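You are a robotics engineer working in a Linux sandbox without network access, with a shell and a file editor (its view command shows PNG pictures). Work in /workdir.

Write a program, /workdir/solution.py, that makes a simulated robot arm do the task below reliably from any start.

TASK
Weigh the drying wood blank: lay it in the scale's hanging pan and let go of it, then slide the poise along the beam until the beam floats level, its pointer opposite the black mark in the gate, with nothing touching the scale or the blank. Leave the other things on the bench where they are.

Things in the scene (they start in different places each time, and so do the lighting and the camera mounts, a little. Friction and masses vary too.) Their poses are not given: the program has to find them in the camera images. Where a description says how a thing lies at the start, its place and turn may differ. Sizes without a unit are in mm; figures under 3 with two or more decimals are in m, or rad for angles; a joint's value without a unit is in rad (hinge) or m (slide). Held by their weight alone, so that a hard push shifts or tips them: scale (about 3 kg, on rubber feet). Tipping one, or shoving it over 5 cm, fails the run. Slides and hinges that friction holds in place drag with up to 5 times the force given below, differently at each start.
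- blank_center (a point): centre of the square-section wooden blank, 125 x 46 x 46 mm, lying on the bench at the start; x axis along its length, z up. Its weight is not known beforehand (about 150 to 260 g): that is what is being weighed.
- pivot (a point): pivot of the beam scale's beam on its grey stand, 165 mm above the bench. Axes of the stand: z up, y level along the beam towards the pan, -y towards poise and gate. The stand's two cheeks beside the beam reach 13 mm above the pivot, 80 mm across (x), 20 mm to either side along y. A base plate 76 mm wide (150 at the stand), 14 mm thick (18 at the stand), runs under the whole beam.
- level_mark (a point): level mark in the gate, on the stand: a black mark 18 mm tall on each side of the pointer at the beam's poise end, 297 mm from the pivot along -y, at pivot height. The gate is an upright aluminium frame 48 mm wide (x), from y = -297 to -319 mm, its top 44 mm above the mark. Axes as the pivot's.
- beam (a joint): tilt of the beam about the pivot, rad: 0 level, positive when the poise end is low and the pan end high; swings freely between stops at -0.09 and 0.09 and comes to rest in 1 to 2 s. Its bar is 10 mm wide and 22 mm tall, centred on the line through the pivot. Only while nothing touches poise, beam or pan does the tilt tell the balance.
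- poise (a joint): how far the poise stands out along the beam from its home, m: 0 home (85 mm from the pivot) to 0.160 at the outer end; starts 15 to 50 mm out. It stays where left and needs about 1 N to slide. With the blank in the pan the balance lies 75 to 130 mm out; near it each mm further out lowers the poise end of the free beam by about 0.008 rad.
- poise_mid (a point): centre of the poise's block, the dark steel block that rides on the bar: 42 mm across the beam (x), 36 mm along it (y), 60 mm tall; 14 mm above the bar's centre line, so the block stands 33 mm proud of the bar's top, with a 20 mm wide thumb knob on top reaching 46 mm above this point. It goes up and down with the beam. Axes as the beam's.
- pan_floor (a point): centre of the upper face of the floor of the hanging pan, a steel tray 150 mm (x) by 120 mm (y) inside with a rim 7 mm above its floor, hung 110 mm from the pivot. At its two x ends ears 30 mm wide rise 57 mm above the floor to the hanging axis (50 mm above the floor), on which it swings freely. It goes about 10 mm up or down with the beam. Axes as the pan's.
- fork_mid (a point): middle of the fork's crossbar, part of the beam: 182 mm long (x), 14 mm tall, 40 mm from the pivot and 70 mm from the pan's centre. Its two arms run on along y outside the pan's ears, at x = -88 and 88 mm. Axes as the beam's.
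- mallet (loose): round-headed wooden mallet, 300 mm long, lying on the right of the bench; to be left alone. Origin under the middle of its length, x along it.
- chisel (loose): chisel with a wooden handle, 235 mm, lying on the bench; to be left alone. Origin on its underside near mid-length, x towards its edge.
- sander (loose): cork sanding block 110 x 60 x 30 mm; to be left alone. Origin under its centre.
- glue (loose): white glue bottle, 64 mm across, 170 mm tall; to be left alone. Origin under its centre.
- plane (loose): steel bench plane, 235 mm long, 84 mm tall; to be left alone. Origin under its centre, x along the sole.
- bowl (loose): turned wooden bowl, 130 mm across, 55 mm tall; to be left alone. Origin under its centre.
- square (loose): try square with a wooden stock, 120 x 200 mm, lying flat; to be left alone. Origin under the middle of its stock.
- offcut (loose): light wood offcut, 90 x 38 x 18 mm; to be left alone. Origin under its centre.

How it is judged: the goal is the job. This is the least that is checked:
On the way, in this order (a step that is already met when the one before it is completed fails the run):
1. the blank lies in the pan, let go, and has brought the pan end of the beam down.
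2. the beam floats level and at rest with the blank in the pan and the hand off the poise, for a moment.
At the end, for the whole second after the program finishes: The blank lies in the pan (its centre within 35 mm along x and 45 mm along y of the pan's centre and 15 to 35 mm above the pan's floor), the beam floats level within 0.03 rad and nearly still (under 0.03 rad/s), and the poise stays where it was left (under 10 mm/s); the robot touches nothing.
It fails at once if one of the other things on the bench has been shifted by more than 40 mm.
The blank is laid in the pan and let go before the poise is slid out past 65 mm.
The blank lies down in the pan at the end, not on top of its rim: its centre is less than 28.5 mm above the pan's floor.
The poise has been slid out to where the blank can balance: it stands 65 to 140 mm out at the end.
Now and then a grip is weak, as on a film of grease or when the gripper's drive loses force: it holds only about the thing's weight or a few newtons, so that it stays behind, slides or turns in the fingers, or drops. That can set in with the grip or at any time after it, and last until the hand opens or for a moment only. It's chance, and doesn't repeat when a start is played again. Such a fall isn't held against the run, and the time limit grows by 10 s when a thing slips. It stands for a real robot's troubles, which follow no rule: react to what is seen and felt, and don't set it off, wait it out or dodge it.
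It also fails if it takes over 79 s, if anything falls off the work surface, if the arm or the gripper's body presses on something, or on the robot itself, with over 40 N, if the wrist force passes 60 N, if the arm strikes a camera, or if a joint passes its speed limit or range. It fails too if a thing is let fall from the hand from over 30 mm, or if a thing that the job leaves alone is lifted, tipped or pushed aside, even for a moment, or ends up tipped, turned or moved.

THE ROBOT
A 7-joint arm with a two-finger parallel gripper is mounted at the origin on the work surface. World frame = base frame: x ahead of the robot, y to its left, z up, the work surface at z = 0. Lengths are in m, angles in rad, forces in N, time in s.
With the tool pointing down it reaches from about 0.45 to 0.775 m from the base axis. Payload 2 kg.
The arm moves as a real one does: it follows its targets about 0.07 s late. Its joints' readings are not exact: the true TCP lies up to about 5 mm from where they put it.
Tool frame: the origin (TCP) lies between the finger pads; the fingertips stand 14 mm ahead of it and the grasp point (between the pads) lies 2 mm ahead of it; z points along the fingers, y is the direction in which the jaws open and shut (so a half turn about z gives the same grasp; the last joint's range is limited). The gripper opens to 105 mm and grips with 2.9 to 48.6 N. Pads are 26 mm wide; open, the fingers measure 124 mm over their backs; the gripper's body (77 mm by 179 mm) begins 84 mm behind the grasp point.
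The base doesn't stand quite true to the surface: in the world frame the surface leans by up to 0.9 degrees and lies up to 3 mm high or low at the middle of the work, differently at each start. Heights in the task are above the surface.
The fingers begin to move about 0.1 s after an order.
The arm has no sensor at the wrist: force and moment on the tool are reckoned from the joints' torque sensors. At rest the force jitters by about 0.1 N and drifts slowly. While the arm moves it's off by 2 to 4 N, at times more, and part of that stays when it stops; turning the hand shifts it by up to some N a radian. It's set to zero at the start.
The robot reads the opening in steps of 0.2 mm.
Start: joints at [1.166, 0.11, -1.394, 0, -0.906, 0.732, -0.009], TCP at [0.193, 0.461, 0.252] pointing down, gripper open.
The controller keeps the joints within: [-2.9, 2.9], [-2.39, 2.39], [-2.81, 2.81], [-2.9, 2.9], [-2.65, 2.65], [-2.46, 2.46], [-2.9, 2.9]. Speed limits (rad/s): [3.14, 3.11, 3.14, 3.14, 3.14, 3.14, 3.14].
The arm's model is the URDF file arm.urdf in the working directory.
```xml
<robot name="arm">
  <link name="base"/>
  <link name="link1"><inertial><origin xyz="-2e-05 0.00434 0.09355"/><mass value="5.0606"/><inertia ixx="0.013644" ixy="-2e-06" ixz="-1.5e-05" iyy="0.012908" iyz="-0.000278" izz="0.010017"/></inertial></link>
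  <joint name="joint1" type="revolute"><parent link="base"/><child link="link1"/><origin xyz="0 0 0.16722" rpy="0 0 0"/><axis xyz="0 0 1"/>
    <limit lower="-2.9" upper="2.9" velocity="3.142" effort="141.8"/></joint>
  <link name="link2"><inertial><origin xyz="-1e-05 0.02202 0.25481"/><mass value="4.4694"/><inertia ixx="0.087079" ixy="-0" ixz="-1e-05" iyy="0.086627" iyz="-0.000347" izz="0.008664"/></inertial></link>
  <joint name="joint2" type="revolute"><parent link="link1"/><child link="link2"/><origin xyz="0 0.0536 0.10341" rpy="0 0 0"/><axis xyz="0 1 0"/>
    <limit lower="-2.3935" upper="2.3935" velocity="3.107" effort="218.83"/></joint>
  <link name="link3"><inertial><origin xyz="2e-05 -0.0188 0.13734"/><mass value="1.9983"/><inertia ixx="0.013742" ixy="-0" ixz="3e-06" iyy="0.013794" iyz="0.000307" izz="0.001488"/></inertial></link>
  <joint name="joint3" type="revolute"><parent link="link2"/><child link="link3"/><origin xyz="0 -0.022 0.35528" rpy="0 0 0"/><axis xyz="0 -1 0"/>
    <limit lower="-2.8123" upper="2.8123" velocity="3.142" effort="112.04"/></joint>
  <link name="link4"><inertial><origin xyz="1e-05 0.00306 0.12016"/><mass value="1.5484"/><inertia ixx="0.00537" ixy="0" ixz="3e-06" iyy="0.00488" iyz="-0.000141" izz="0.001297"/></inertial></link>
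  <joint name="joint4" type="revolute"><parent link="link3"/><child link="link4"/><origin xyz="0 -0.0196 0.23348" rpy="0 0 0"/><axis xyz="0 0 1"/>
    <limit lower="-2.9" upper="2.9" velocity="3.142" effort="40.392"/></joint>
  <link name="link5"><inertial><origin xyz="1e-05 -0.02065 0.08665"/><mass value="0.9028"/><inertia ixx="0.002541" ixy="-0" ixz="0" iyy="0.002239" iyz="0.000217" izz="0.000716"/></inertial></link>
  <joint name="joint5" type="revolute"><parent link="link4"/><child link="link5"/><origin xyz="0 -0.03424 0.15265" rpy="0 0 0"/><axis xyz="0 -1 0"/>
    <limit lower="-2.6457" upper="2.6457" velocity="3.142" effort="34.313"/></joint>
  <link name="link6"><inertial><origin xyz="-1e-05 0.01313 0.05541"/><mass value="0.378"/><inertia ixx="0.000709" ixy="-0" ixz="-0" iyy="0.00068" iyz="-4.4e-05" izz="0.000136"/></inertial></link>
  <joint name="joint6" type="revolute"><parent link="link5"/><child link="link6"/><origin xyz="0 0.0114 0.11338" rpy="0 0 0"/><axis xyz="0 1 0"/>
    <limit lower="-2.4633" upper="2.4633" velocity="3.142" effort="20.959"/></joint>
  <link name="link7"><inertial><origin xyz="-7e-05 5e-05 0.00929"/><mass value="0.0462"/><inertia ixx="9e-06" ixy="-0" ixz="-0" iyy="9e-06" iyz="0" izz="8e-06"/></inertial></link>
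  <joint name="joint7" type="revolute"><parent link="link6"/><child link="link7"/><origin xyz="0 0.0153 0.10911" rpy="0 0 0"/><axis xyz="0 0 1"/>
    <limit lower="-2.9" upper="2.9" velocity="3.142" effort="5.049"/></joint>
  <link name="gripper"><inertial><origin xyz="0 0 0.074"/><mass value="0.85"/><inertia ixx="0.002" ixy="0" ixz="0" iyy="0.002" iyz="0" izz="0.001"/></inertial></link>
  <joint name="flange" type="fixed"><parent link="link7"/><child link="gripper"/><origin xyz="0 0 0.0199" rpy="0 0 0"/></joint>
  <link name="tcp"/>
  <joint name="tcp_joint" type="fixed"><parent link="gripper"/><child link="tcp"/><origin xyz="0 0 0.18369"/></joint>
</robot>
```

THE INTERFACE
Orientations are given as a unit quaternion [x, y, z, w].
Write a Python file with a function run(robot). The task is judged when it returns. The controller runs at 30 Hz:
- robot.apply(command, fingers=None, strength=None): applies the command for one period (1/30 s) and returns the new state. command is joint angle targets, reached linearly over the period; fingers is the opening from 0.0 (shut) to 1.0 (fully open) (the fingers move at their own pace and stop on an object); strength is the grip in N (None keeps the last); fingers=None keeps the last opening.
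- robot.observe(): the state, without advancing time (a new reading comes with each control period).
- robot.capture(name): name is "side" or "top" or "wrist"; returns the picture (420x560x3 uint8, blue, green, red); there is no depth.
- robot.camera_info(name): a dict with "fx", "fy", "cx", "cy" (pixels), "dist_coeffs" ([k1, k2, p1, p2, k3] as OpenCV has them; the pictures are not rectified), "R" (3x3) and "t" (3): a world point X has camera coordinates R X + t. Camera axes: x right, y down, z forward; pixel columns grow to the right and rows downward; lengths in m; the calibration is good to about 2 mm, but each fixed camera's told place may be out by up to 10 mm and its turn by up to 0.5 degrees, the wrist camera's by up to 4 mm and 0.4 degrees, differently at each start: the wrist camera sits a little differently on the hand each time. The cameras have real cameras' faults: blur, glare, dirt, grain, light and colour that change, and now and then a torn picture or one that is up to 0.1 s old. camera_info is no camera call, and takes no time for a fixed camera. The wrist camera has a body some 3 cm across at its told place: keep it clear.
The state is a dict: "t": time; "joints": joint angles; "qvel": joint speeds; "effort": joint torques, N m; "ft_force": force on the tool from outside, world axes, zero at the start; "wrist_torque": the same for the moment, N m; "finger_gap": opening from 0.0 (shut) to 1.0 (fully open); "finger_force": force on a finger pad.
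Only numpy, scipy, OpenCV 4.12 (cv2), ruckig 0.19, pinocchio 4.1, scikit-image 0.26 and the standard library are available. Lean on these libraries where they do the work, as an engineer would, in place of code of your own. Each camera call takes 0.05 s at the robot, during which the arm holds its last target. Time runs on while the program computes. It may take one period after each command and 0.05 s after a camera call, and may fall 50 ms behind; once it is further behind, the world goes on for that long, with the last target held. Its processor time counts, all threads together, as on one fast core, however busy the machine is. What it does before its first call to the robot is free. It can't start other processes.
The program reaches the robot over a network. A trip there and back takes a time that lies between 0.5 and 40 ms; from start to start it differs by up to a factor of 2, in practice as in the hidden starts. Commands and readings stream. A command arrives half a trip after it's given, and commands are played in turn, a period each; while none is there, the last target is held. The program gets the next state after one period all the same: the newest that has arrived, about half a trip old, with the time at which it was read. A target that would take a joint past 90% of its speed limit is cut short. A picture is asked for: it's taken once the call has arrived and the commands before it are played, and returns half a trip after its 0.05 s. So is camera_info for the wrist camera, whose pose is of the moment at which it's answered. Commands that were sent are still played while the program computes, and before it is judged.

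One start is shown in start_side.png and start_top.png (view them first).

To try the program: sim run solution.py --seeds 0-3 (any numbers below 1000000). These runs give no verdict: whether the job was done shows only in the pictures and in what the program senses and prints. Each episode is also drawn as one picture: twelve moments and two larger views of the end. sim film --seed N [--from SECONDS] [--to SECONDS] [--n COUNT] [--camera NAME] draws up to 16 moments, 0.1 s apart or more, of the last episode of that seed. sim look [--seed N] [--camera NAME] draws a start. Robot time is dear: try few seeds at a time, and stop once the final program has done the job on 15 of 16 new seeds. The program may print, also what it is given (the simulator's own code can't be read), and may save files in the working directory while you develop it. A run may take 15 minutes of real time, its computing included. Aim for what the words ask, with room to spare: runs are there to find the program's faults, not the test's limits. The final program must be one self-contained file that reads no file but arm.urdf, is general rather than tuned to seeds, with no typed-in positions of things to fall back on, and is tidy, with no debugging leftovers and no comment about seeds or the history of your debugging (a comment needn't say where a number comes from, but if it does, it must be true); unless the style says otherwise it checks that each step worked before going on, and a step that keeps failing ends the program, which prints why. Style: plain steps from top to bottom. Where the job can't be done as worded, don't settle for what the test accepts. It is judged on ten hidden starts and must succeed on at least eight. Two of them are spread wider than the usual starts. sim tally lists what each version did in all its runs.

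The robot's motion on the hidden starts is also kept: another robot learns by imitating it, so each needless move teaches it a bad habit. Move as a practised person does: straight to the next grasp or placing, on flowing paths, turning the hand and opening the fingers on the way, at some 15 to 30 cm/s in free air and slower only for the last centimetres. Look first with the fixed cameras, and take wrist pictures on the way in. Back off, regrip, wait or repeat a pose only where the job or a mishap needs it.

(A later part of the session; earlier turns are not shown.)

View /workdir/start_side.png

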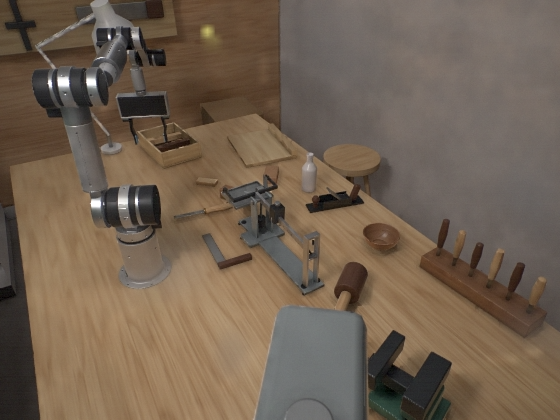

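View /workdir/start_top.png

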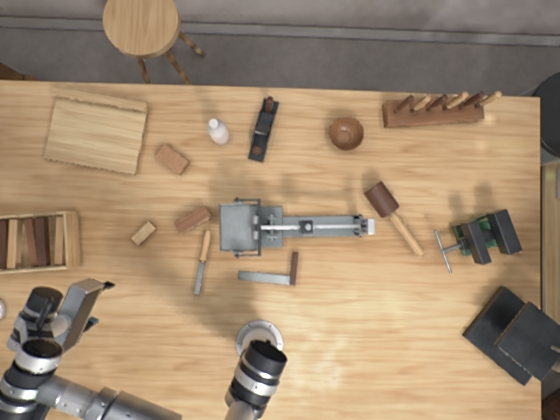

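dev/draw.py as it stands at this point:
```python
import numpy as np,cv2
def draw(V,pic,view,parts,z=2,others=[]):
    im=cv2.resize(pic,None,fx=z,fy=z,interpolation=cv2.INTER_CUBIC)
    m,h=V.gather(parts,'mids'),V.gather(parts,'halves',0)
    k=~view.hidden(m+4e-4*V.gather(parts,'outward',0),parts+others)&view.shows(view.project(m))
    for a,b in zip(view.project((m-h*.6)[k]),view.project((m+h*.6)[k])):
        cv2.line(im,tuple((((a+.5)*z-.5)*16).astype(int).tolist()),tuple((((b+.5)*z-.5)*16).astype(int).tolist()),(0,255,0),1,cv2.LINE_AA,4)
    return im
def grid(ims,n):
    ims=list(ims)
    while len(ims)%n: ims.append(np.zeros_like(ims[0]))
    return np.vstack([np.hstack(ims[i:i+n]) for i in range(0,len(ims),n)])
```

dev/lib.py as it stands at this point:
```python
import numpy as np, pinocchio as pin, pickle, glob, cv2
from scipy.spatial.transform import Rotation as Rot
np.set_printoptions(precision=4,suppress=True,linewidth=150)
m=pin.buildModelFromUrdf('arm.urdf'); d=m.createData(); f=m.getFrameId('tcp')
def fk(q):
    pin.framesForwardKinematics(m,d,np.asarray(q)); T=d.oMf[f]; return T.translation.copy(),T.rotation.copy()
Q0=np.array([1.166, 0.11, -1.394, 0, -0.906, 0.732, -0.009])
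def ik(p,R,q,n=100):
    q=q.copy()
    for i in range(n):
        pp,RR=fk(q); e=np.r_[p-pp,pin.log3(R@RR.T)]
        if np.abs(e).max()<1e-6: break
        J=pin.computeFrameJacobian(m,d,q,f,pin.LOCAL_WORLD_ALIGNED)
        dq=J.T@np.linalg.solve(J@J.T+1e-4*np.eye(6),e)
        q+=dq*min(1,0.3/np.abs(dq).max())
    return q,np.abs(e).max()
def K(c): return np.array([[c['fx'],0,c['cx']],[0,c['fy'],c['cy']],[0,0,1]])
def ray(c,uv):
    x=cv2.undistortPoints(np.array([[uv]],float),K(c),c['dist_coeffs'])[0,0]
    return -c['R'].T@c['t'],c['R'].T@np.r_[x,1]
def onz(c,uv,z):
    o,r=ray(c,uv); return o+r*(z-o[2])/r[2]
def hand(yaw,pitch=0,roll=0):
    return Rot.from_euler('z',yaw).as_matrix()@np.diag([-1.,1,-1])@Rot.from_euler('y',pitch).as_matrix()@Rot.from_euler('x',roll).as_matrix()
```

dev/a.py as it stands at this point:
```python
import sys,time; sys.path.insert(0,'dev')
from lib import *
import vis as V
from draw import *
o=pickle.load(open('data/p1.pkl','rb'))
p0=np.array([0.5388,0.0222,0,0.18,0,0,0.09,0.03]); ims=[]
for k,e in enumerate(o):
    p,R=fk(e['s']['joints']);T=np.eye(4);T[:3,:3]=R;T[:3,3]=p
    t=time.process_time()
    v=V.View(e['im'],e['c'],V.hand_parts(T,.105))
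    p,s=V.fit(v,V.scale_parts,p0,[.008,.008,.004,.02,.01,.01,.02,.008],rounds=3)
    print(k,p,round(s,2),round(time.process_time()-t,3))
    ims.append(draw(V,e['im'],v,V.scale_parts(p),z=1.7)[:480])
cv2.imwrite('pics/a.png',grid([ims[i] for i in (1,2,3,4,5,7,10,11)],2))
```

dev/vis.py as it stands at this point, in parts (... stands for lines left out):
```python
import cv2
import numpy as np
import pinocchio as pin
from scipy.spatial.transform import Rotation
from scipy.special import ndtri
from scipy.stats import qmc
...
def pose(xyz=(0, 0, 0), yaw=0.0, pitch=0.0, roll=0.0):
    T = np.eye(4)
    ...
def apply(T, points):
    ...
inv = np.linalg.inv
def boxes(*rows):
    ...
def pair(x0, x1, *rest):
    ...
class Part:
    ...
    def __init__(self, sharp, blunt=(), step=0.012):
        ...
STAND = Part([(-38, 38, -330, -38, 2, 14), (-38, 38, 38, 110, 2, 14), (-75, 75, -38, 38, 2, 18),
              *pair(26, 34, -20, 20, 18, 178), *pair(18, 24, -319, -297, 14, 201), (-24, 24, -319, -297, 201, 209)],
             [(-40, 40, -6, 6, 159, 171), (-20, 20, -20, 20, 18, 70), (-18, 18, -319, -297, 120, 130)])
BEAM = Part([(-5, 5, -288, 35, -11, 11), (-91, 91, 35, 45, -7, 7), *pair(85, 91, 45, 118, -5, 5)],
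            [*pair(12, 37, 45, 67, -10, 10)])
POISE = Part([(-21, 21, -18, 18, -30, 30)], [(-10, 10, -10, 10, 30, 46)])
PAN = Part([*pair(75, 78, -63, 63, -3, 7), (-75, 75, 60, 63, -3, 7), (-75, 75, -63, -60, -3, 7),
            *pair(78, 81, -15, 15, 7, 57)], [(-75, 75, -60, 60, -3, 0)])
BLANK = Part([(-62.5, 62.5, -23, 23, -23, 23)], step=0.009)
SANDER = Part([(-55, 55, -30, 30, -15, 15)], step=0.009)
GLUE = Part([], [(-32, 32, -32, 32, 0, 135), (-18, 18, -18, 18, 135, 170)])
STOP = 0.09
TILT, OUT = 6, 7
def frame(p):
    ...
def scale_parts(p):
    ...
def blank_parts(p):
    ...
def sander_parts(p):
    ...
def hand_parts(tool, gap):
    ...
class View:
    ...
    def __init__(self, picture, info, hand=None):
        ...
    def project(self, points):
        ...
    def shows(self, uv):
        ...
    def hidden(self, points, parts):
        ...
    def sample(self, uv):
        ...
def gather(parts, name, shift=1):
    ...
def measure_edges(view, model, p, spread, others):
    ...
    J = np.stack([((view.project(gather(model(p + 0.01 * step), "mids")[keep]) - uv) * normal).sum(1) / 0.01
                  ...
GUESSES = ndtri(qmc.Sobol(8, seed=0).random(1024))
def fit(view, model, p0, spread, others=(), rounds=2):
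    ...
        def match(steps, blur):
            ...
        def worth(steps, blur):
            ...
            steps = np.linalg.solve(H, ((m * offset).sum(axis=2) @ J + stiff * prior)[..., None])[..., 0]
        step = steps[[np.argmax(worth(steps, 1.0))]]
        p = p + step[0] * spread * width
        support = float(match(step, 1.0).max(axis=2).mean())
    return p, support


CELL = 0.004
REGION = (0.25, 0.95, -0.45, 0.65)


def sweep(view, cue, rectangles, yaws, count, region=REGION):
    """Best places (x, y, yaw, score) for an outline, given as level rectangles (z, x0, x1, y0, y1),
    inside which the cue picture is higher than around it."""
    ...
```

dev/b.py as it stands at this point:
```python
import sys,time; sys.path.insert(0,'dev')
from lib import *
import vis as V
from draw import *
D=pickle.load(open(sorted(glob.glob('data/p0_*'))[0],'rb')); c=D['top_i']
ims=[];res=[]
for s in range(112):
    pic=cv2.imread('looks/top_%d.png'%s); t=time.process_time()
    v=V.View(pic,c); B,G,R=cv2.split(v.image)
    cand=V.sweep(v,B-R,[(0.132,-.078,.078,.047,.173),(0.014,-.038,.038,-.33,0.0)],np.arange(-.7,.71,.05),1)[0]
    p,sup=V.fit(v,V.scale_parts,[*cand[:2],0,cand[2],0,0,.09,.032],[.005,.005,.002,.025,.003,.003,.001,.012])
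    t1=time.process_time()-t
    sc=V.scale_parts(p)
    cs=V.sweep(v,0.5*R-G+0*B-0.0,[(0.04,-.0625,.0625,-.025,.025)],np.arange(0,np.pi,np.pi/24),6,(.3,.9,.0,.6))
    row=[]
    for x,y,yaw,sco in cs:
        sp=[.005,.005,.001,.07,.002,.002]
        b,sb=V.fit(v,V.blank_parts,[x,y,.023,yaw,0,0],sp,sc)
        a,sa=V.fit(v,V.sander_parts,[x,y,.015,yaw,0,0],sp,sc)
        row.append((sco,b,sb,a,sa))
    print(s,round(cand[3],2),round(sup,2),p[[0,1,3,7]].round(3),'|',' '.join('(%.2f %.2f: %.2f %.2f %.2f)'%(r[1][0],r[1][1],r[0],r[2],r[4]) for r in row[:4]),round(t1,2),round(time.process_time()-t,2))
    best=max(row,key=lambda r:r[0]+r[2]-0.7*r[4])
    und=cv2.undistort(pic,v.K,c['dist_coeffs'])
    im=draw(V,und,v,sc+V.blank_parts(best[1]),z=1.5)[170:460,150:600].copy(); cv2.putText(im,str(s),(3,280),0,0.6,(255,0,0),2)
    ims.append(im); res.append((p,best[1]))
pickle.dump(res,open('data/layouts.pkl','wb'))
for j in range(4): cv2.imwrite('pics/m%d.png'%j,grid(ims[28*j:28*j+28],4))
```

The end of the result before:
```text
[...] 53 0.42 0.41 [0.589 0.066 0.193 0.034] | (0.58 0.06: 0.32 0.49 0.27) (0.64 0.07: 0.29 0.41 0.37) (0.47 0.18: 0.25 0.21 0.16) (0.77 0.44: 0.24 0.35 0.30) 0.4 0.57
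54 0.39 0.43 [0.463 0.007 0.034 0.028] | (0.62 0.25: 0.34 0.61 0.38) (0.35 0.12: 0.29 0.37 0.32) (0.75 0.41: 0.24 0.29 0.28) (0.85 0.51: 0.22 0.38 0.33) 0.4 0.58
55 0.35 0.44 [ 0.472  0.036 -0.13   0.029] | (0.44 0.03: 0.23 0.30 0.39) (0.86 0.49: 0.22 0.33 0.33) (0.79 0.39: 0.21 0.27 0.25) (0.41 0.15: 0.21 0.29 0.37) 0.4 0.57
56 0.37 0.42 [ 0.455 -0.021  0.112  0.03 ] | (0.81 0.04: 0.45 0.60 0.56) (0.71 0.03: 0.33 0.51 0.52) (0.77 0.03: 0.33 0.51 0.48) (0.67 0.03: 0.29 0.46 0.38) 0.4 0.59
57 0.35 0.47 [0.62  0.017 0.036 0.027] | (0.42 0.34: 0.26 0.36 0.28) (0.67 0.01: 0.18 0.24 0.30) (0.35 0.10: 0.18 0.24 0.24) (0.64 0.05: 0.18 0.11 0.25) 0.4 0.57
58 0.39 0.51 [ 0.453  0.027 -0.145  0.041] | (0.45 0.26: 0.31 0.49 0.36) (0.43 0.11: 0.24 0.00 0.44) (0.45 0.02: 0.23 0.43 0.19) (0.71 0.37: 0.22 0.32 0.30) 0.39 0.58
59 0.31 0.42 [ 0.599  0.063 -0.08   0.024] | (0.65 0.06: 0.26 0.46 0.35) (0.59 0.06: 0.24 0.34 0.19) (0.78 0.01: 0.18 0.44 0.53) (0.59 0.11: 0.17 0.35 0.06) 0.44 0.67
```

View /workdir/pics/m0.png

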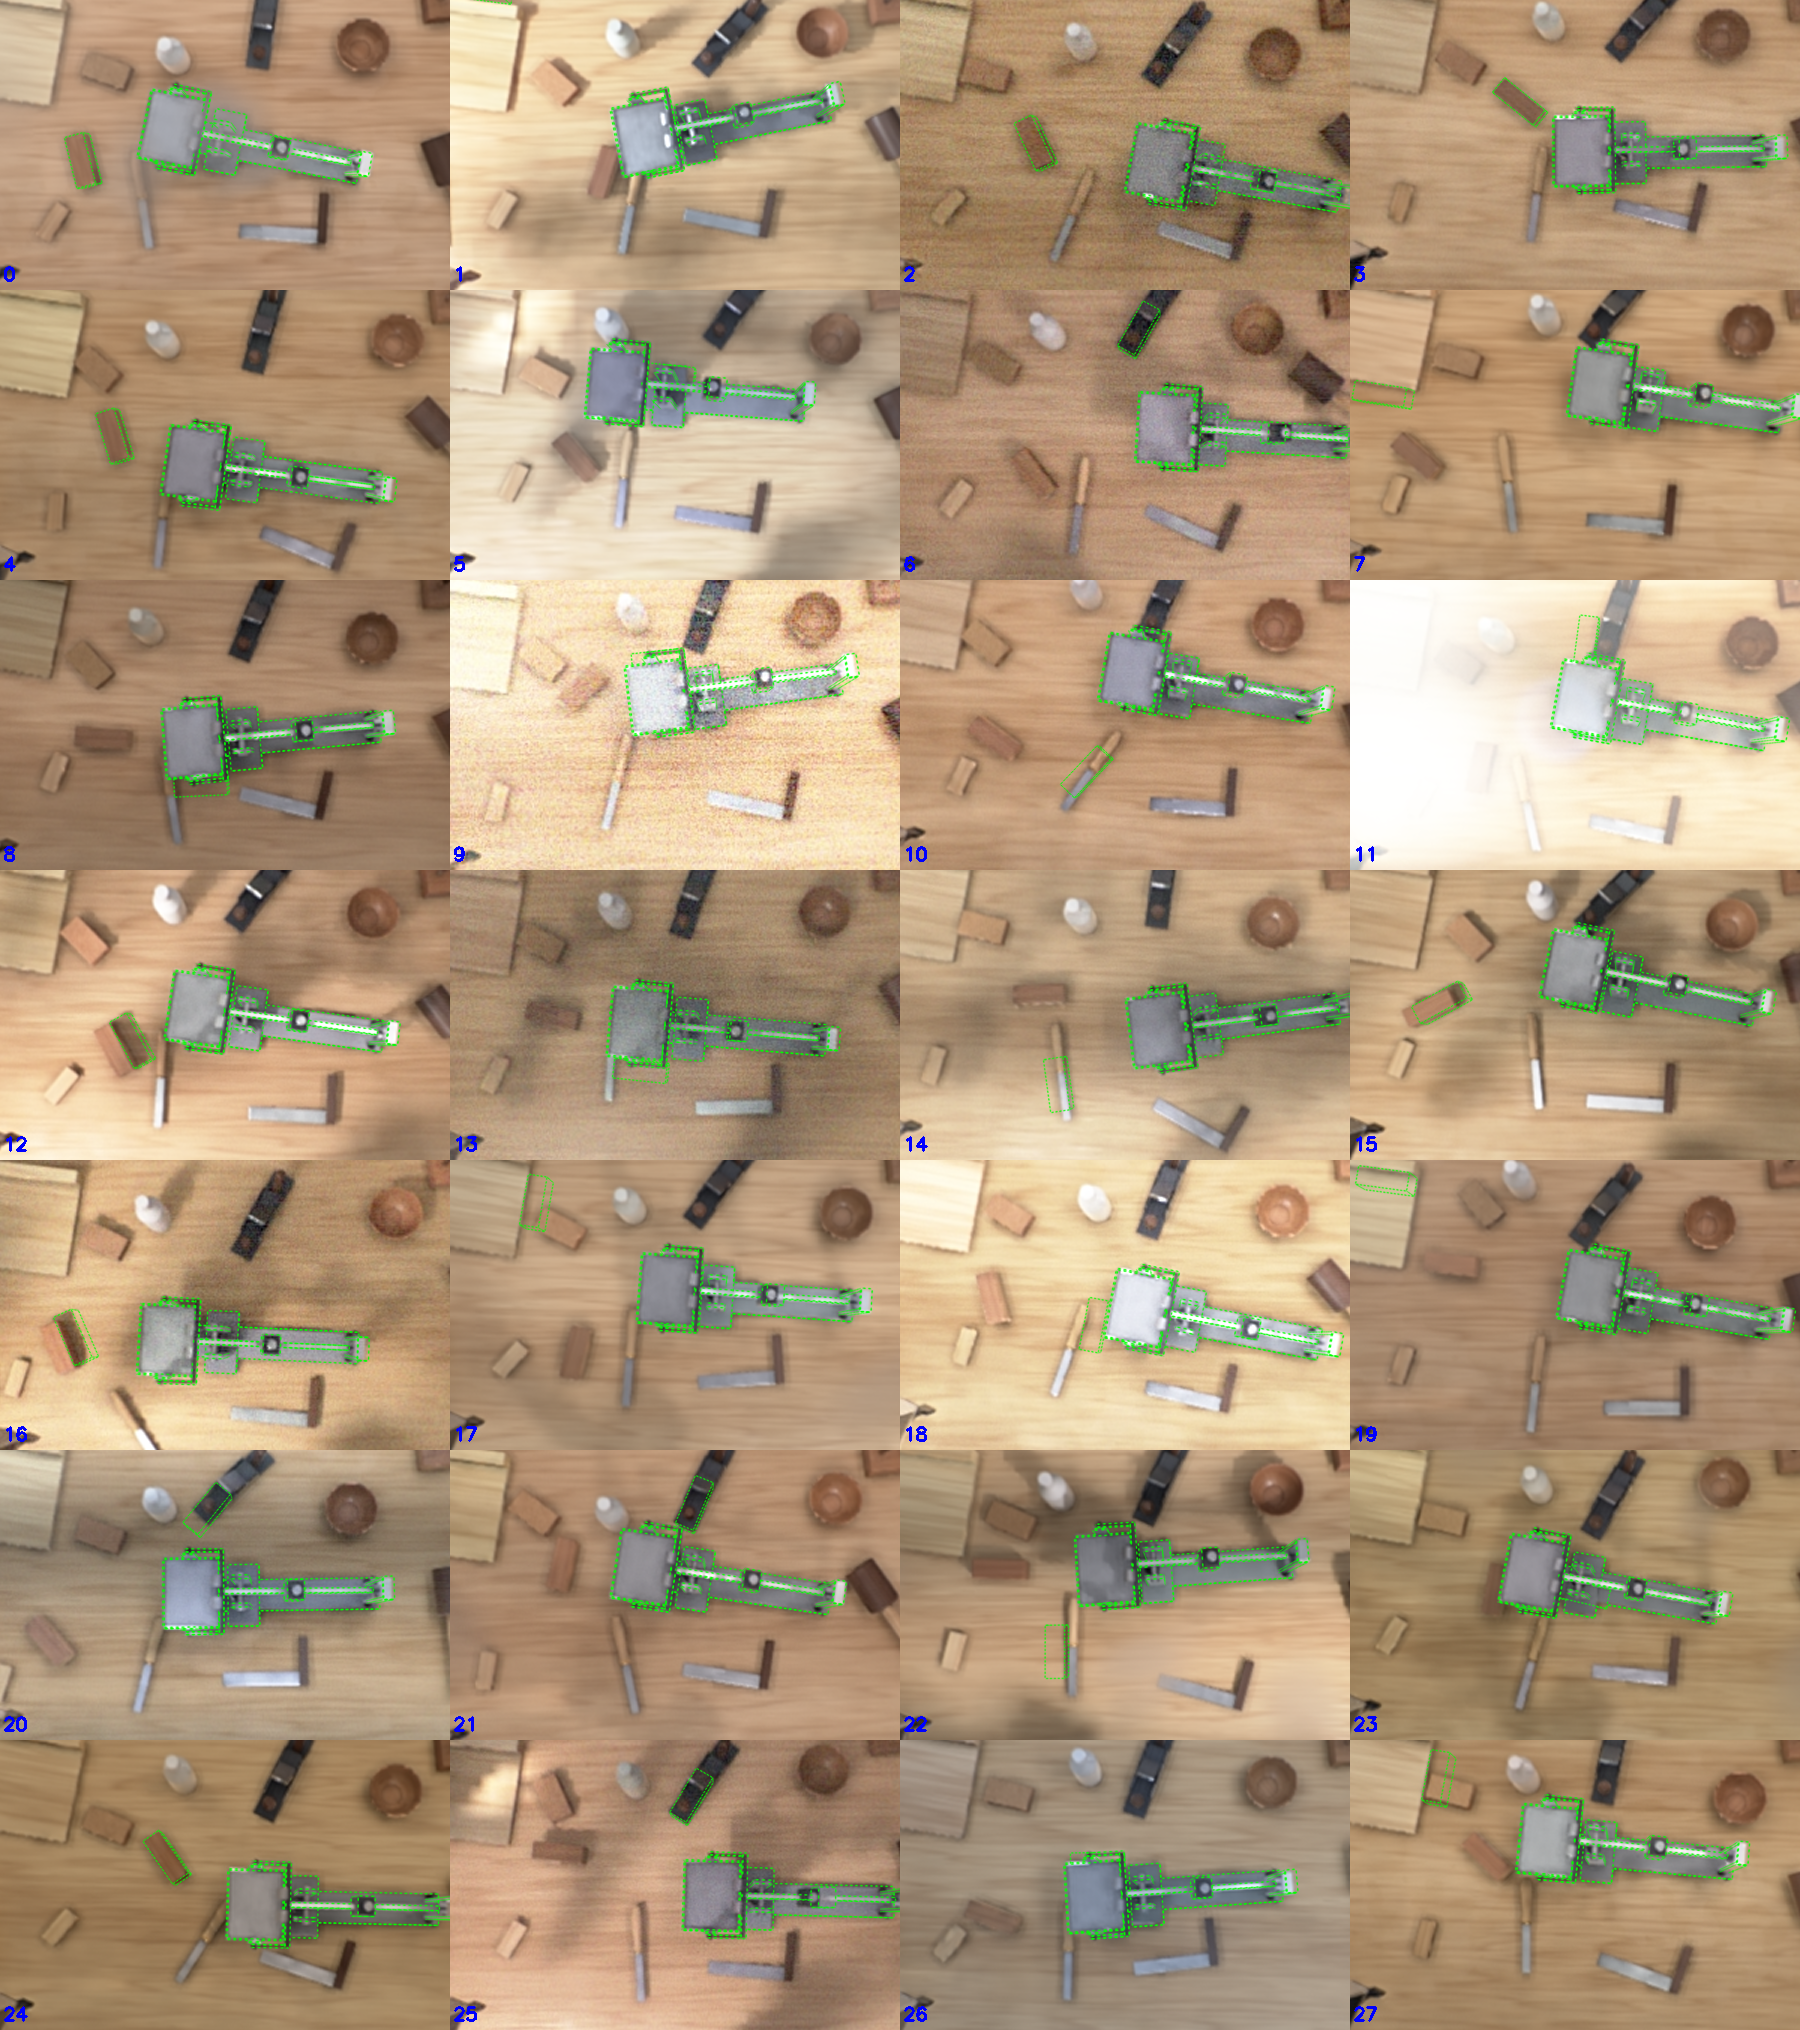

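```bash
cd /workdir; cat > dev/c.py <<'E'
import sys; sys.path.insert(0,'dev')
from draw import *
ims=[]
for s in [0,1,2,5,6,9,11,12,13,14,16,18,19,20,22,23,25,26,31,44,47,58,59,56]:
    pic=cv2.imread('looks/top_%d.png'%s)
    bg=cv2.medianBlur(pic,61)
    L=lambda p:np.log(cv2.GaussianBlur(p.astype(np.float32),(0,0),1.2)+5)
    B,G,R=cv2.split(L(pic)-L(bg))
    a=np.clip((R-G-0.6*(G-B))*900+60,0,255); b=np.clip((R-G)*600+60,0,255)
    c=lambda x:x[120:300,110:300]
    g=lambda x:cv2.cvtColor(c(x).astype(np.uint8),cv2.COLOR_GRAY2BGR)
    ims.append(np.hstack([c(pic),g(a),g(b)]))
cv2.imwrite('pics/a.png',grid(ims,3))
E
python3 dev/c.py
```

View /workdir/pics/a.png

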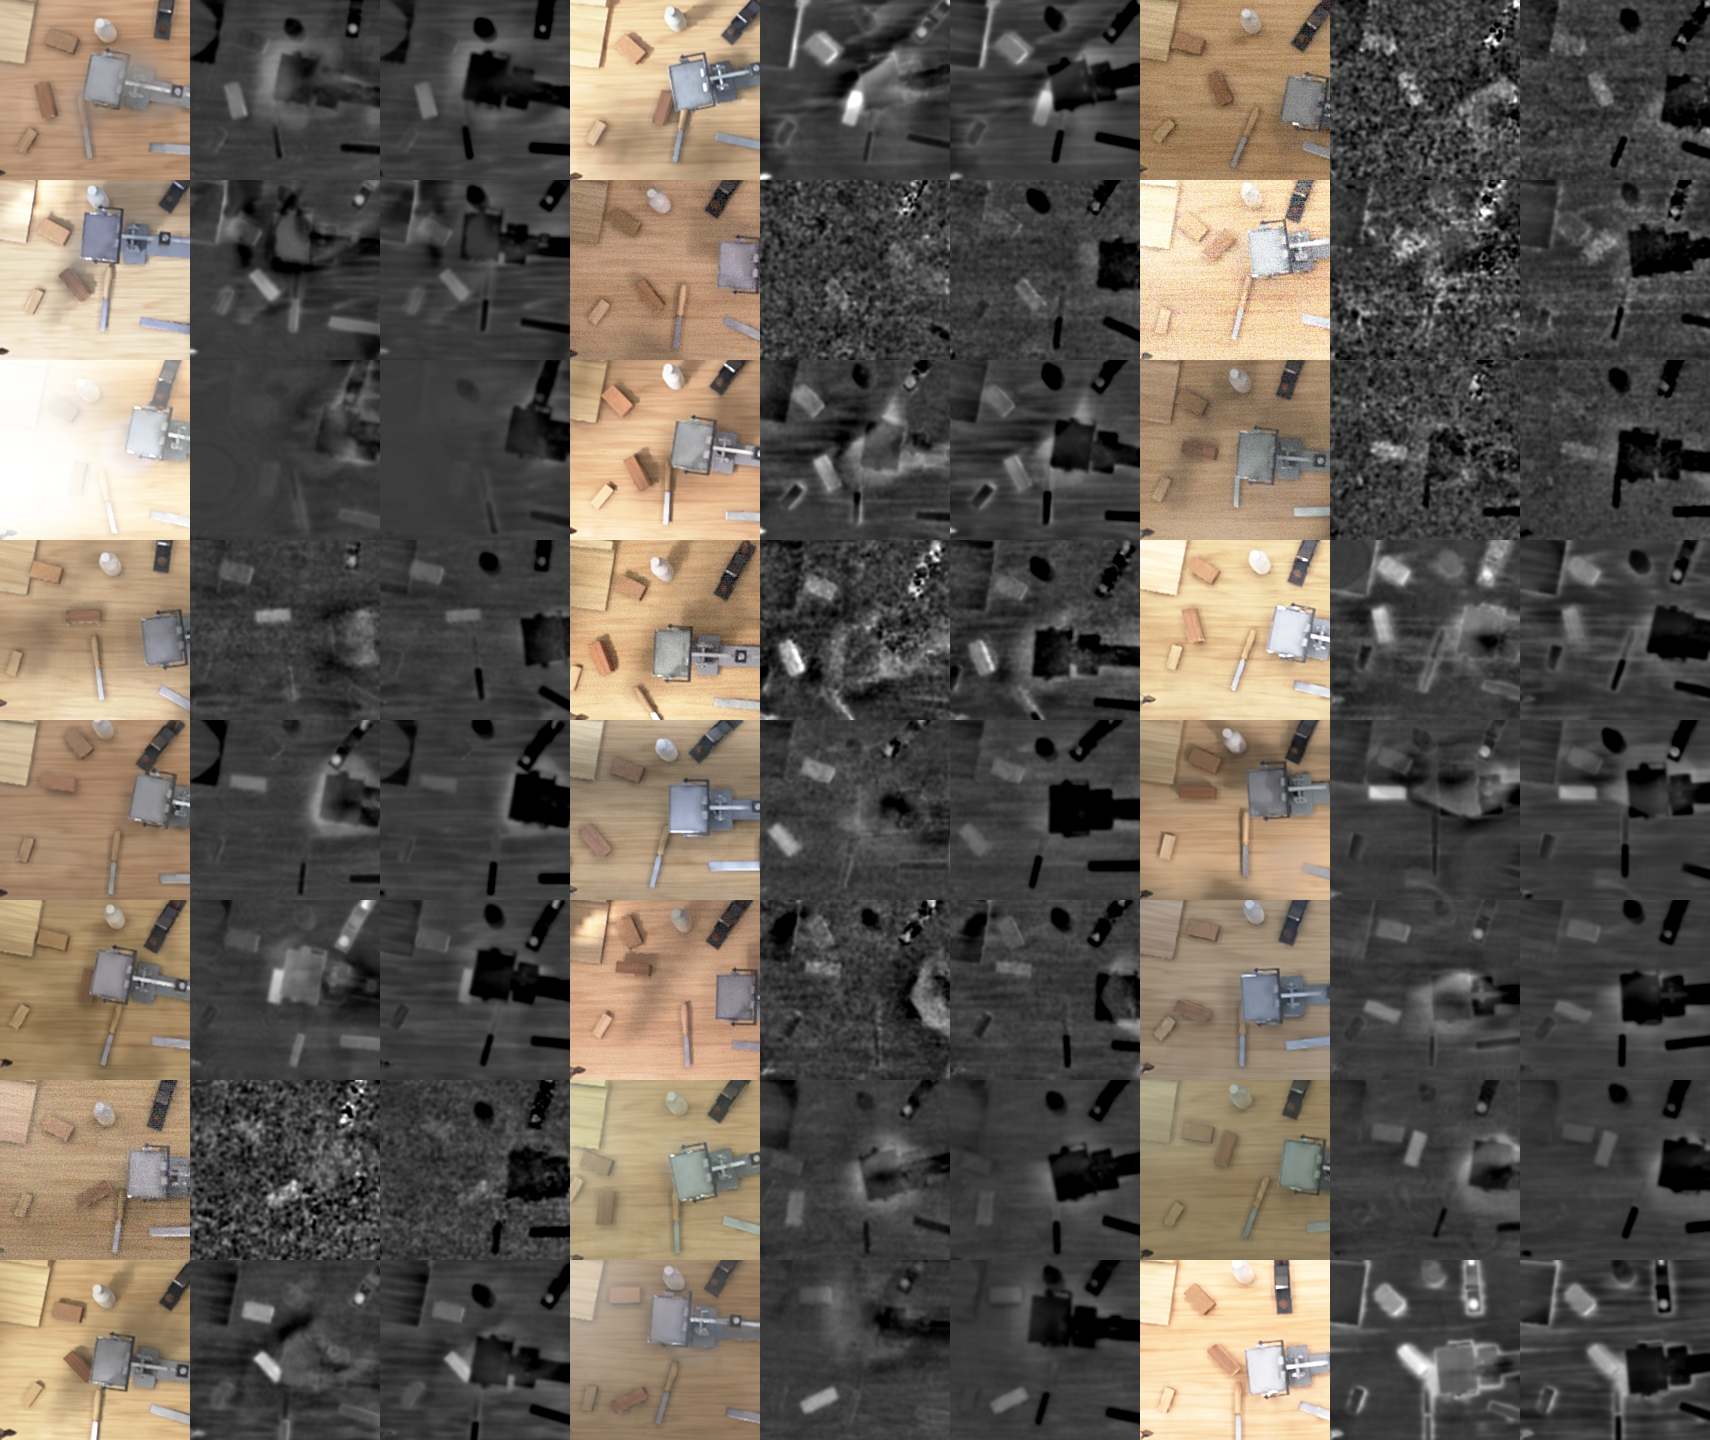

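```bash
cd /workdir; python3 - <<'E'
s=open('dev/vis.py').read()
s=s[:s.index('CELL = 0.004')]+'''
def colour_cues(view):
    """Two pictures: how grey each pixel is, and how much redder than the wood around it."""
    blue, green, red = cv2.split(cv2.GaussianBlur(view.image, (0, 0), 0.7))
    warmth = red - blue
    seen = view.shows(np.mgrid[:560, :420].T)
    bench = np.percentile(warmth[seen], 60)
    grey = np.clip((bench - warmth) / max(0.5 * bench, 0.08), 0, 1) * seen
    wood = np.float32((grey < 0.6) & seen)
    span = (81, 81) if view.hand is None else (201, 201)
    redness = red - green - 0.25 * (green - blue)
    around = cv2.blur(redness * wood, span) / (cv2.blur(wood, span) + 1e-3)
    return np.float32(grey), np.clip(redness - around, -0.03, 0.25) * wood


def sweep(view, cue, rectangles, yaws, region, cell, count=1):
    """Best places (x, y, yaw, score) for an outline, given as level rectangles (z, x0, x1, y0, y1),
    inside which the cue picture is higher than around it."""
    x0, x1, y0, y1 = region
    half = int((max(np.hypot(r[i], r[j]) for r in rectangles for i in (1, 2) for j in (3, 4)) + 0.025) / cell)
    size = int((y1 - y0) / cell) + 2 * half + 1, int((x1 - x0) / cell) + 2 * half + 1
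    scores = 0
    for z, a, b, c, d in rectangles:
        corner = view.R @ (x0 - half * cell, y0 - half * cell, z) + view.t
        H = view.K @ np.c_[view.R[:, 1] * cell, view.R[:, 0] * cell, corner]
        flat = cv2.warpPerspective(cue, H, size, flags=cv2.INTER_LINEAR | cv2.WARP_INVERSE_MAP)
        layers = []
        for yaw in yaws:
            corners = apply(pose(yaw=yaw), np.array([(a, c, 0), (a, d, 0), (b, d, 0), (b, c, 0)]))[:, 1::-1]
            mask = np.zeros((2 * half + 1,) * 2, np.uint8)
            cv2.fillConvexPoly(mask, np.int32((corners / cell + half) * 16), 255, cv2.LINE_8, 4)
            kernel = mask - cv2.GaussianBlur(np.float32(mask), (0, 0), 0.014 / cell)
            layers.append(cv2.matchTemplate(flat, 2 * kernel / np.abs(kernel).sum(), cv2.TM_CCORR))
        scores = scores + np.array(layers) / len(rectangles)
    best, turn, found = scores.max(axis=0), scores.argmax(axis=0), []
    for _ in range(count):
        _, score, _, (col, row) = cv2.minMaxLoc(best)
        found.append((x0 + row * cell, y0 + col * cell, yaws[turn[row, col]], score))
        cv2.circle(best, (col, row), int(0.05 / cell), -1, -1)
    return found
'''
open('dev/vis.py','w').write(s)
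E
cat > dev/b.py <<'E'
import sys,time; sys.path.insert(0,'dev')
from lib import *
import vis as V
from draw import *
D=pickle.load(open(sorted(glob.glob('data/p0_*'))[0],'rb')); c=D['top_i']
ims=[];res=[]
for s in range(112):
    pic=cv2.imread('looks/top_%d.png'%s); t=time.process_time()
    v=V.View(pic,c); grey,red=V.colour_cues(v)
    cand=V.sweep(v,grey,[(0.132,-.078,.078,.047,.173),(0.014,-.038,.038,-.33,0.0)],np.arange(-.72,.73,.06),(.3,.8,-.35,.3),.007)[0]
    p,sup=V.fit(v,V.scale_parts,[*cand[:2],0,cand[2],0,0,.09,.032],[.005,.005,.002,.025,.003,.003,.001,.012])
    t1=time.process_time()-t
    sc=V.scale_parts(p)
    cs=V.sweep(v,red,[(0.03,-.061,.061,-.023,.023)],np.arange(0,np.pi,np.pi/24),(.3,.8,-.05,.6),.004,3)
    print(s,round(cand[3],2),round(sup,2),'|',' '.join('(%.2f %.2f: %.3f)'%(r[0],r[1],r[3]) for r in cs),round(t1,2),round(time.process_time()-t,2))
    b=[cs[0][0],cs[0][1],.023,cs[0][2],0,0]
    und=cv2.undistort(pic,v.K,c['dist_coeffs'])
    im=draw(V,und,v,sc[3:]+V.blank_parts(b),z=1.)[125:295,115:315].copy(); cv2.putText(im,str(s),(3,165),0,0.5,(255,0,0),1)
    ims.append(im); res.append((p,b))
pickle.dump(res,open('data/layouts.pkl','wb'))
cv2.imwrite('pics/m0.png',grid(ims,10))
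E
OMP_NUM_THREADS=1 python3 dev/b.py > b.txt; head -24 b.txt
```

View /workdir/pics/m0.png

```text
0 0.33 0.47 | (0.48 0.39: 0.048) (0.43 0.38: 0.023) (0.53 0.41: 0.022) 0.26 0.29
1 0.5 0.45 | (0.45 0.22: 0.072) (0.68 0.32: 0.045) (0.67 0.45: 0.039) 0.25 0.28
2 0.48 0.43 | (0.52 0.26: 0.058) (0.69 0.38: 0.042) (0.48 0.23: 0.033) 0.25 0.27
3 0.48 0.43 | (0.62 0.18: 0.052) (0.72 0.32: 0.038) (0.66 0.23: 0.028) 0.24 0.27
4 0.44 0.49 | (0.52 0.31: 0.057) (0.47 0.30: 0.029) (0.56 0.33: 0.029) 0.23 0.25
5 0.41 0.5 | (0.46 0.29: 0.055) (0.43 0.25: 0.031) (0.66 0.36: 0.027) 0.25 0.27
6 0.47 0.48 | (0.43 0.27: 0.037) (0.39 0.23: 0.022) (0.47 0.30: 0.019) 0.25 0.27
7 0.45 0.46 | (0.46 0.43: 0.044) (0.44 0.39: 0.023) (0.50 0.46: 0.022) 0.22 0.24
8 0.46 0.48 | (0.48 0.34: 0.035) (0.49 0.39: 0.020) (0.49 0.29: 0.019) 0.25 0.28
9 0.48 0.41 | (0.60 0.26: 0.047) (0.57 0.30: 0.031) (0.62 0.31: 0.028) 0.24 0.26
10 0.44 0.41 | (0.48 0.36: 0.048) (0.46 0.32: 0.027) (0.51 0.40: 0.024) 0.23 0.25
11 0.35 0.38 | (0.73 0.02: 0.009) (0.77 -0.01: 0.008) (0.45 -0.05: 0.008) 0.25 0.27
12 0.49 0.53 | (0.43 0.31: 0.057) (0.70 0.39: 0.036) (0.48 0.30: 0.030) 0.24 0.26
13 0.42 0.46 | (0.52 0.34: 0.049) (0.50 0.29: 0.025) (0.52 0.39: 0.023) 0.23 0.26
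14 0.49 0.46 | (0.57 0.25: 0.049) (0.73 0.39: 0.031) (0.56 0.30: 0.027) 0.23 0.25
15 0.42 0.48 | (0.53 0.39: 0.071) (0.55 0.35: 0.036) (0.51 0.44: 0.036) 0.24 0.27
16 0.55 0.49 | (0.42 0.44: 0.086) (0.38 0.42: 0.040) (0.67 0.34: 0.039) 0.24 0.26
17 0.49 0.48 | (0.40 0.29: 0.039) (0.70 0.33: 0.033) (0.73 0.37: 0.019) 0.23 0.25
18 0.48 0.45 | (0.54 0.37: 0.058) (0.74 0.33: 0.047) (0.59 0.38: 0.031) 0.24 0.26
19 0.49 0.45 | (0.62 0.35: 0.031) (0.62 0.39: 0.020) (0.59 0.56: 0.018) 0.24 0.27
20 0.42 0.47 | (0.41 0.47: 0.044) (0.66 0.35: 0.037) (0.44 0.51: 0.022) 0.26 0.29
21 0.43 0.46 | (0.59 0.31: 0.050) (0.54 0.32: 0.026) (0.64 0.32: 0.024) 0.24 0.27
22 0.49 0.45 | (0.58 0.35: 0.079) (0.58 0.30: 0.042) (0.58 0.40: 0.040) 0.23 0.26
23 0.53 0.5 | (0.53 0.24: 0.044) (0.48 0.25: 0.024) (0.69 0.37: 0.022) 0.23 0.26
```

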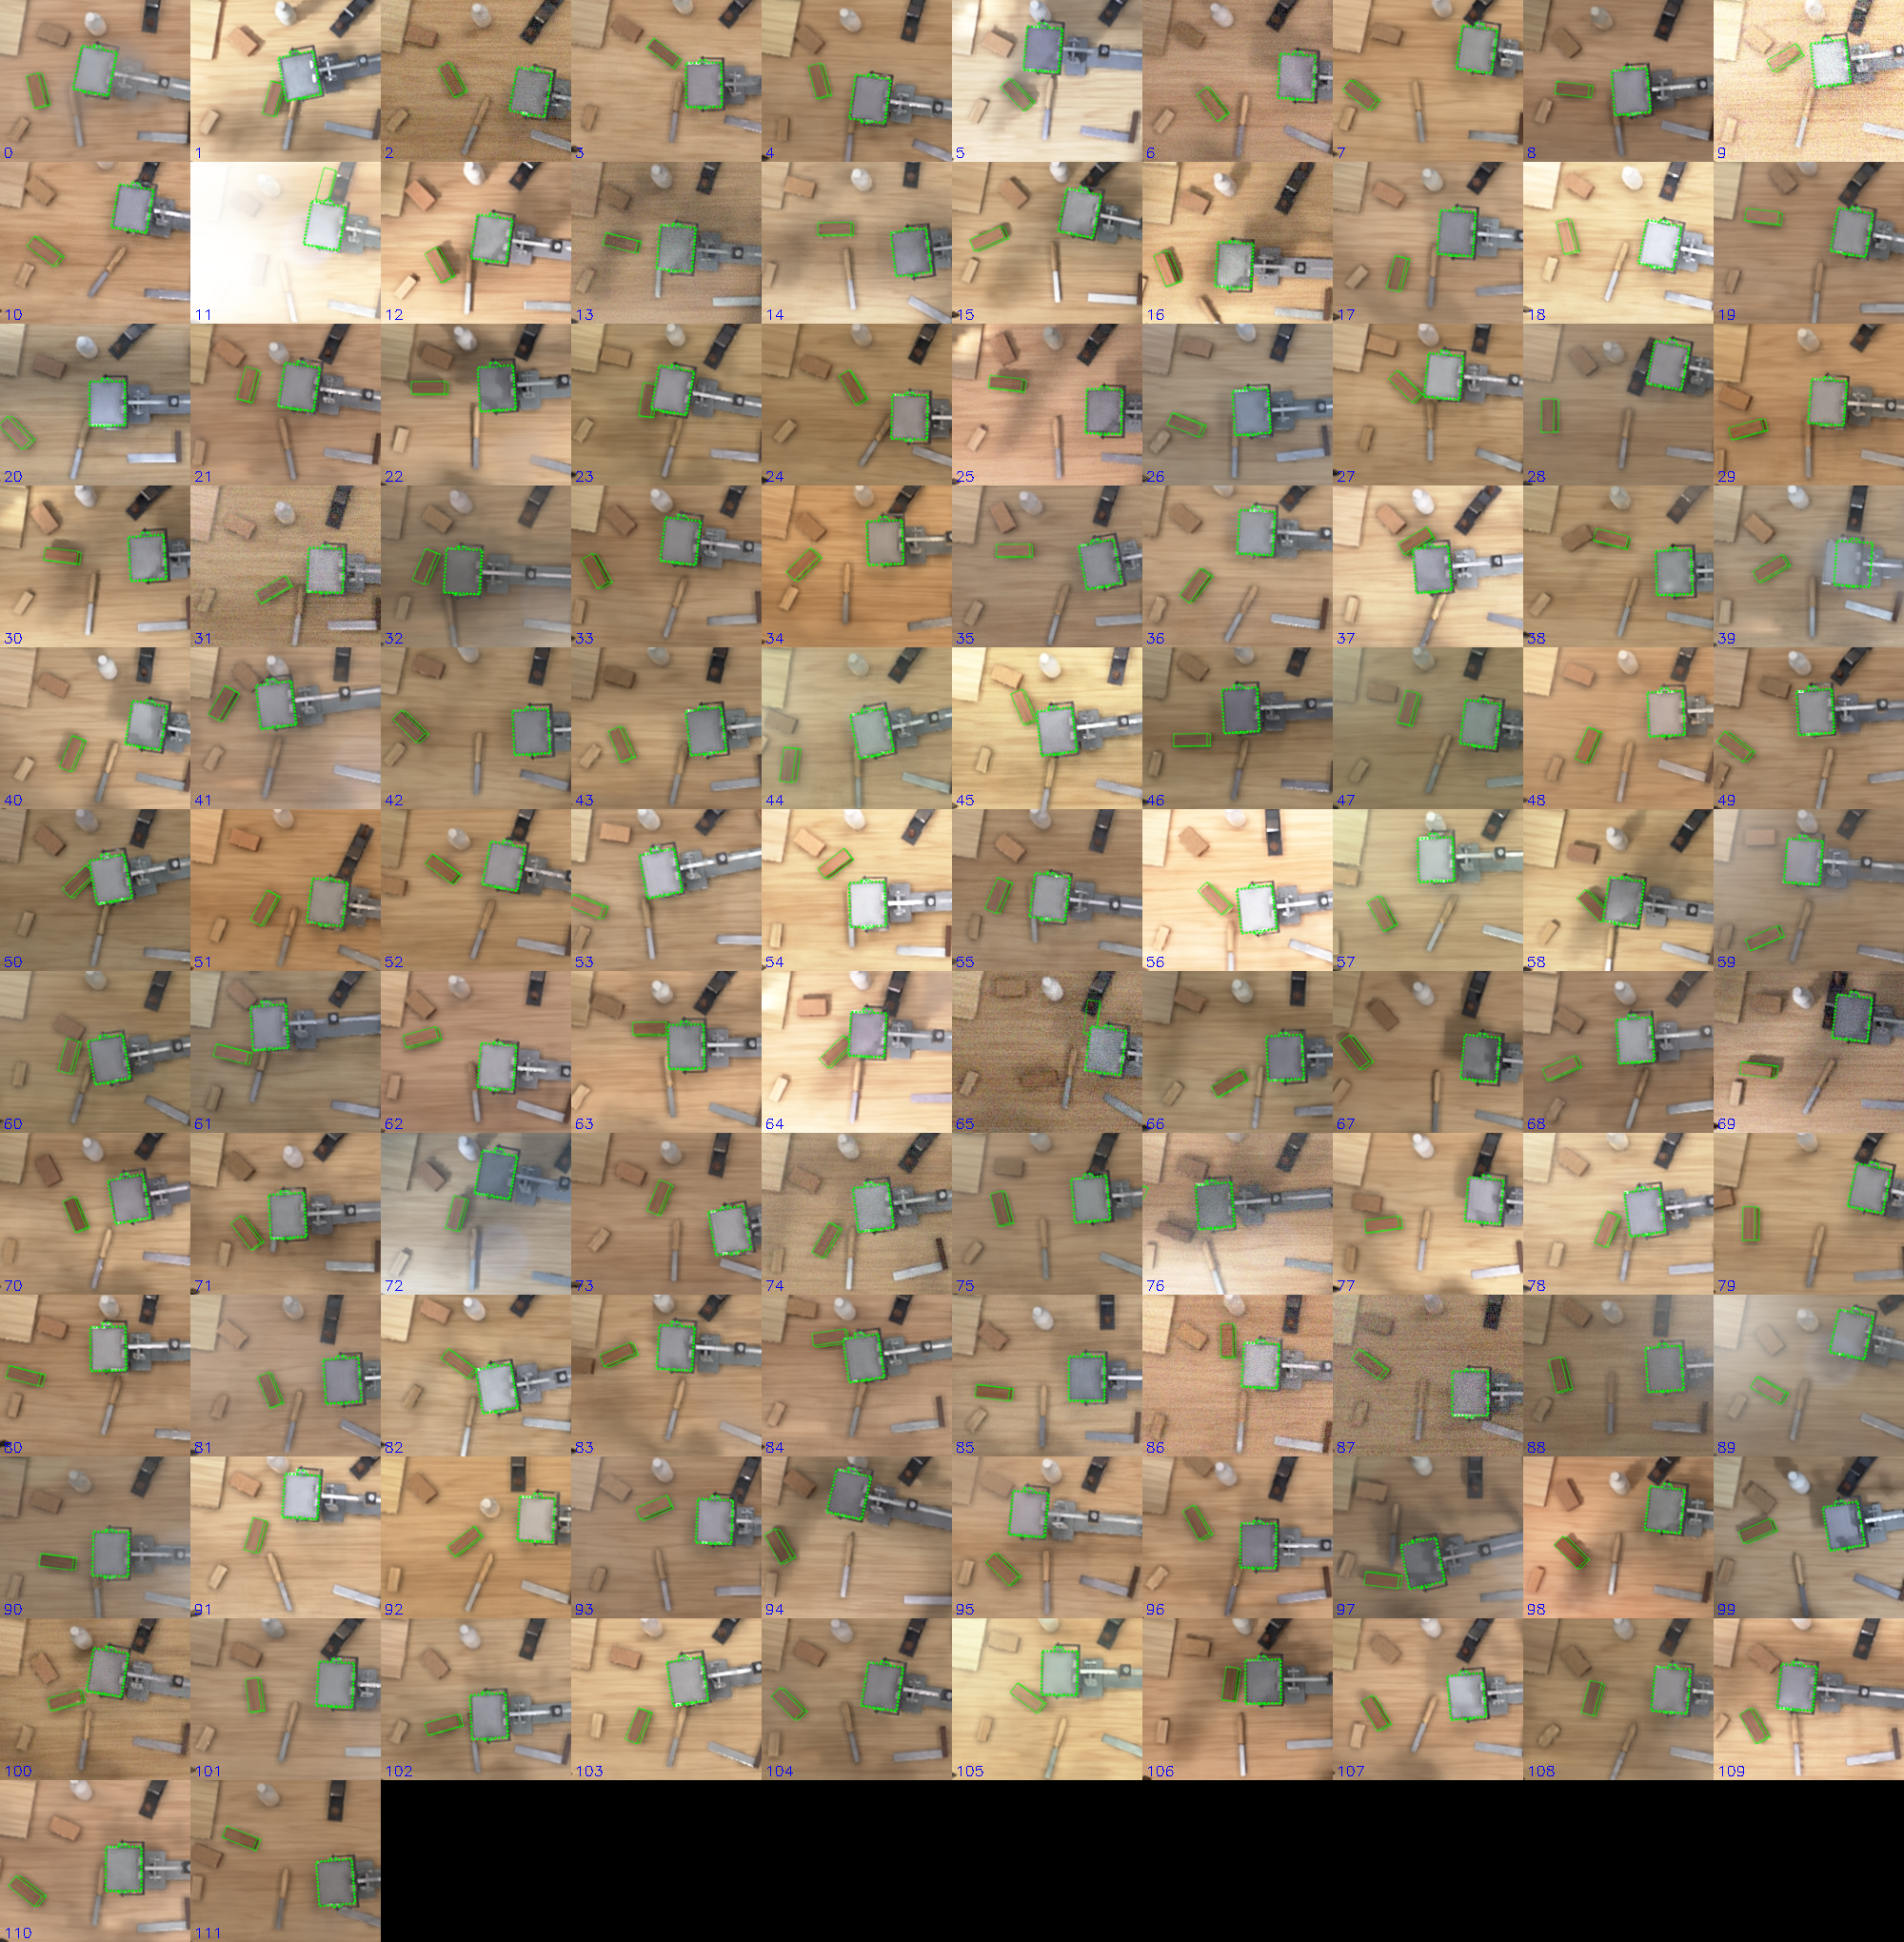

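```bash
cd /workdir; cat > dev/a.py <<'E'
import sys,time; sys.path.insert(0,'dev')
from lib import *
import vis as V
o=pickle.load(open('data/p1.pkl','rb'))
piv=np.array([0.5388,0.0222,0]); Rz=Rot.from_euler('z',.18).as_matrix()
for e in o[1:7]:
    p,R=fk(e['s']['joints']); c=e['c']; print(Rz.T@(p-piv)*1000, R.T@(-c['R'].T@c['t']-p)*1000)
L=pickle.load(open('data/layouts.pkl','rb'))
for s,(p,b) in enumerate(L):
    x=V.apply(V.inv(V.frame(p)),np.array(b[:3]))*1000
    if x[1]<275 and s not in(11,65,76): print(s,x[:2].round(),round((np.degrees(b[3]-p[3])+90)%180-90))
P=np.array([p for p,b in L]);print(P.min(0),P.max(0))
B=np.array([b for s,(p,b) in enumerate(L) if s not in(11,65,76)]);print(B.min(0),B.max(0),np.hypot(B[:,0],B[:,1]).min(),np.hypot(B[:,0],B[:,1]).max())
E
python3 dev/a.py; for s in 11 65 76 23; do sim look --seed $s --camera side; done; python3 - <<'E'
import cv2,glob,numpy as np,os
f=sorted(glob.glob('pics/look_*'),key=os.path.getmtime)[-4:]
cv2.imwrite('pics/a.png',np.hstack([cv2.resize(cv2.imread(x)[120:300,150:370],None,fx=2,fy=2) for x in f]))
E
```

View /workdir/pics/a.png

```text
[-50.2164 109.0861 299.5198] [ -68.9757    9.4814 -164.2277]
[ -0.6584 111.6575 248.3639] [ -68.9856    8.7774 -164.1743]
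[-49.2029 -52.3096 300.5199] [ -68.6782    9.6081 -164.0284]
[   0.0263 -118.0122  269.4618] [ -68.9051    9.1133 -164.1981]
[ -51.3178 -221.8659  272.526 ] [ -69.0892    9.4242 -163.3623]
[ -58.7465 -219.5051  267.206 ] [ -67.667     9.5291 -165.2657]
1 [-54. 235.] -26
3 [126. 267.] 52
5 [-165.  213.] 50
23 [-47. 213.] 3
27 [-40. 266.] 51
32 [ 13. 274.] -19
37 [121. 179.] -65
45 [114. 239.] 16
50 [ 26. 241.] -56
54 [161. 241.] -54
56 [ 61. 274.] 39
58 [-32. 237.] 53
59 [-284.  253.] -63
60 [ 45. 268.] -25
63 [ 79. 258.] 89
64 [-60. 241.] -42
72 [-156.  246.] -5
78 [-37. 268.] -30
82 [120. 248.] 43
84 [109. 239.] 89
86 [ 96. 251.] 3
95 [-205.  212.] 50
100 [-119.  262.] -65
105 [-83. 243.] 54
106 [  3. 243.] -8
[ 0.425  -0.1734 -0.0031 -0.2236 -0.0102 -0.0028  0.0899  0.0189] [0.6449 0.1229 0.0027 0.2096 0.0057 0.0031 0.0901 0.0473]
[0.336 0.182 0.023 0.    0.    0.   ] [0.66   0.47   0.023  3.0107 0.     0.    ] 0.4445447109121871 0.7366437402163952
picture: /workdir/pics/look_120.png
picture: /workdir/pics/look_121.png
picture: /workdir/pics/look_122.png
picture: /workdir/pics/look_123.png
```

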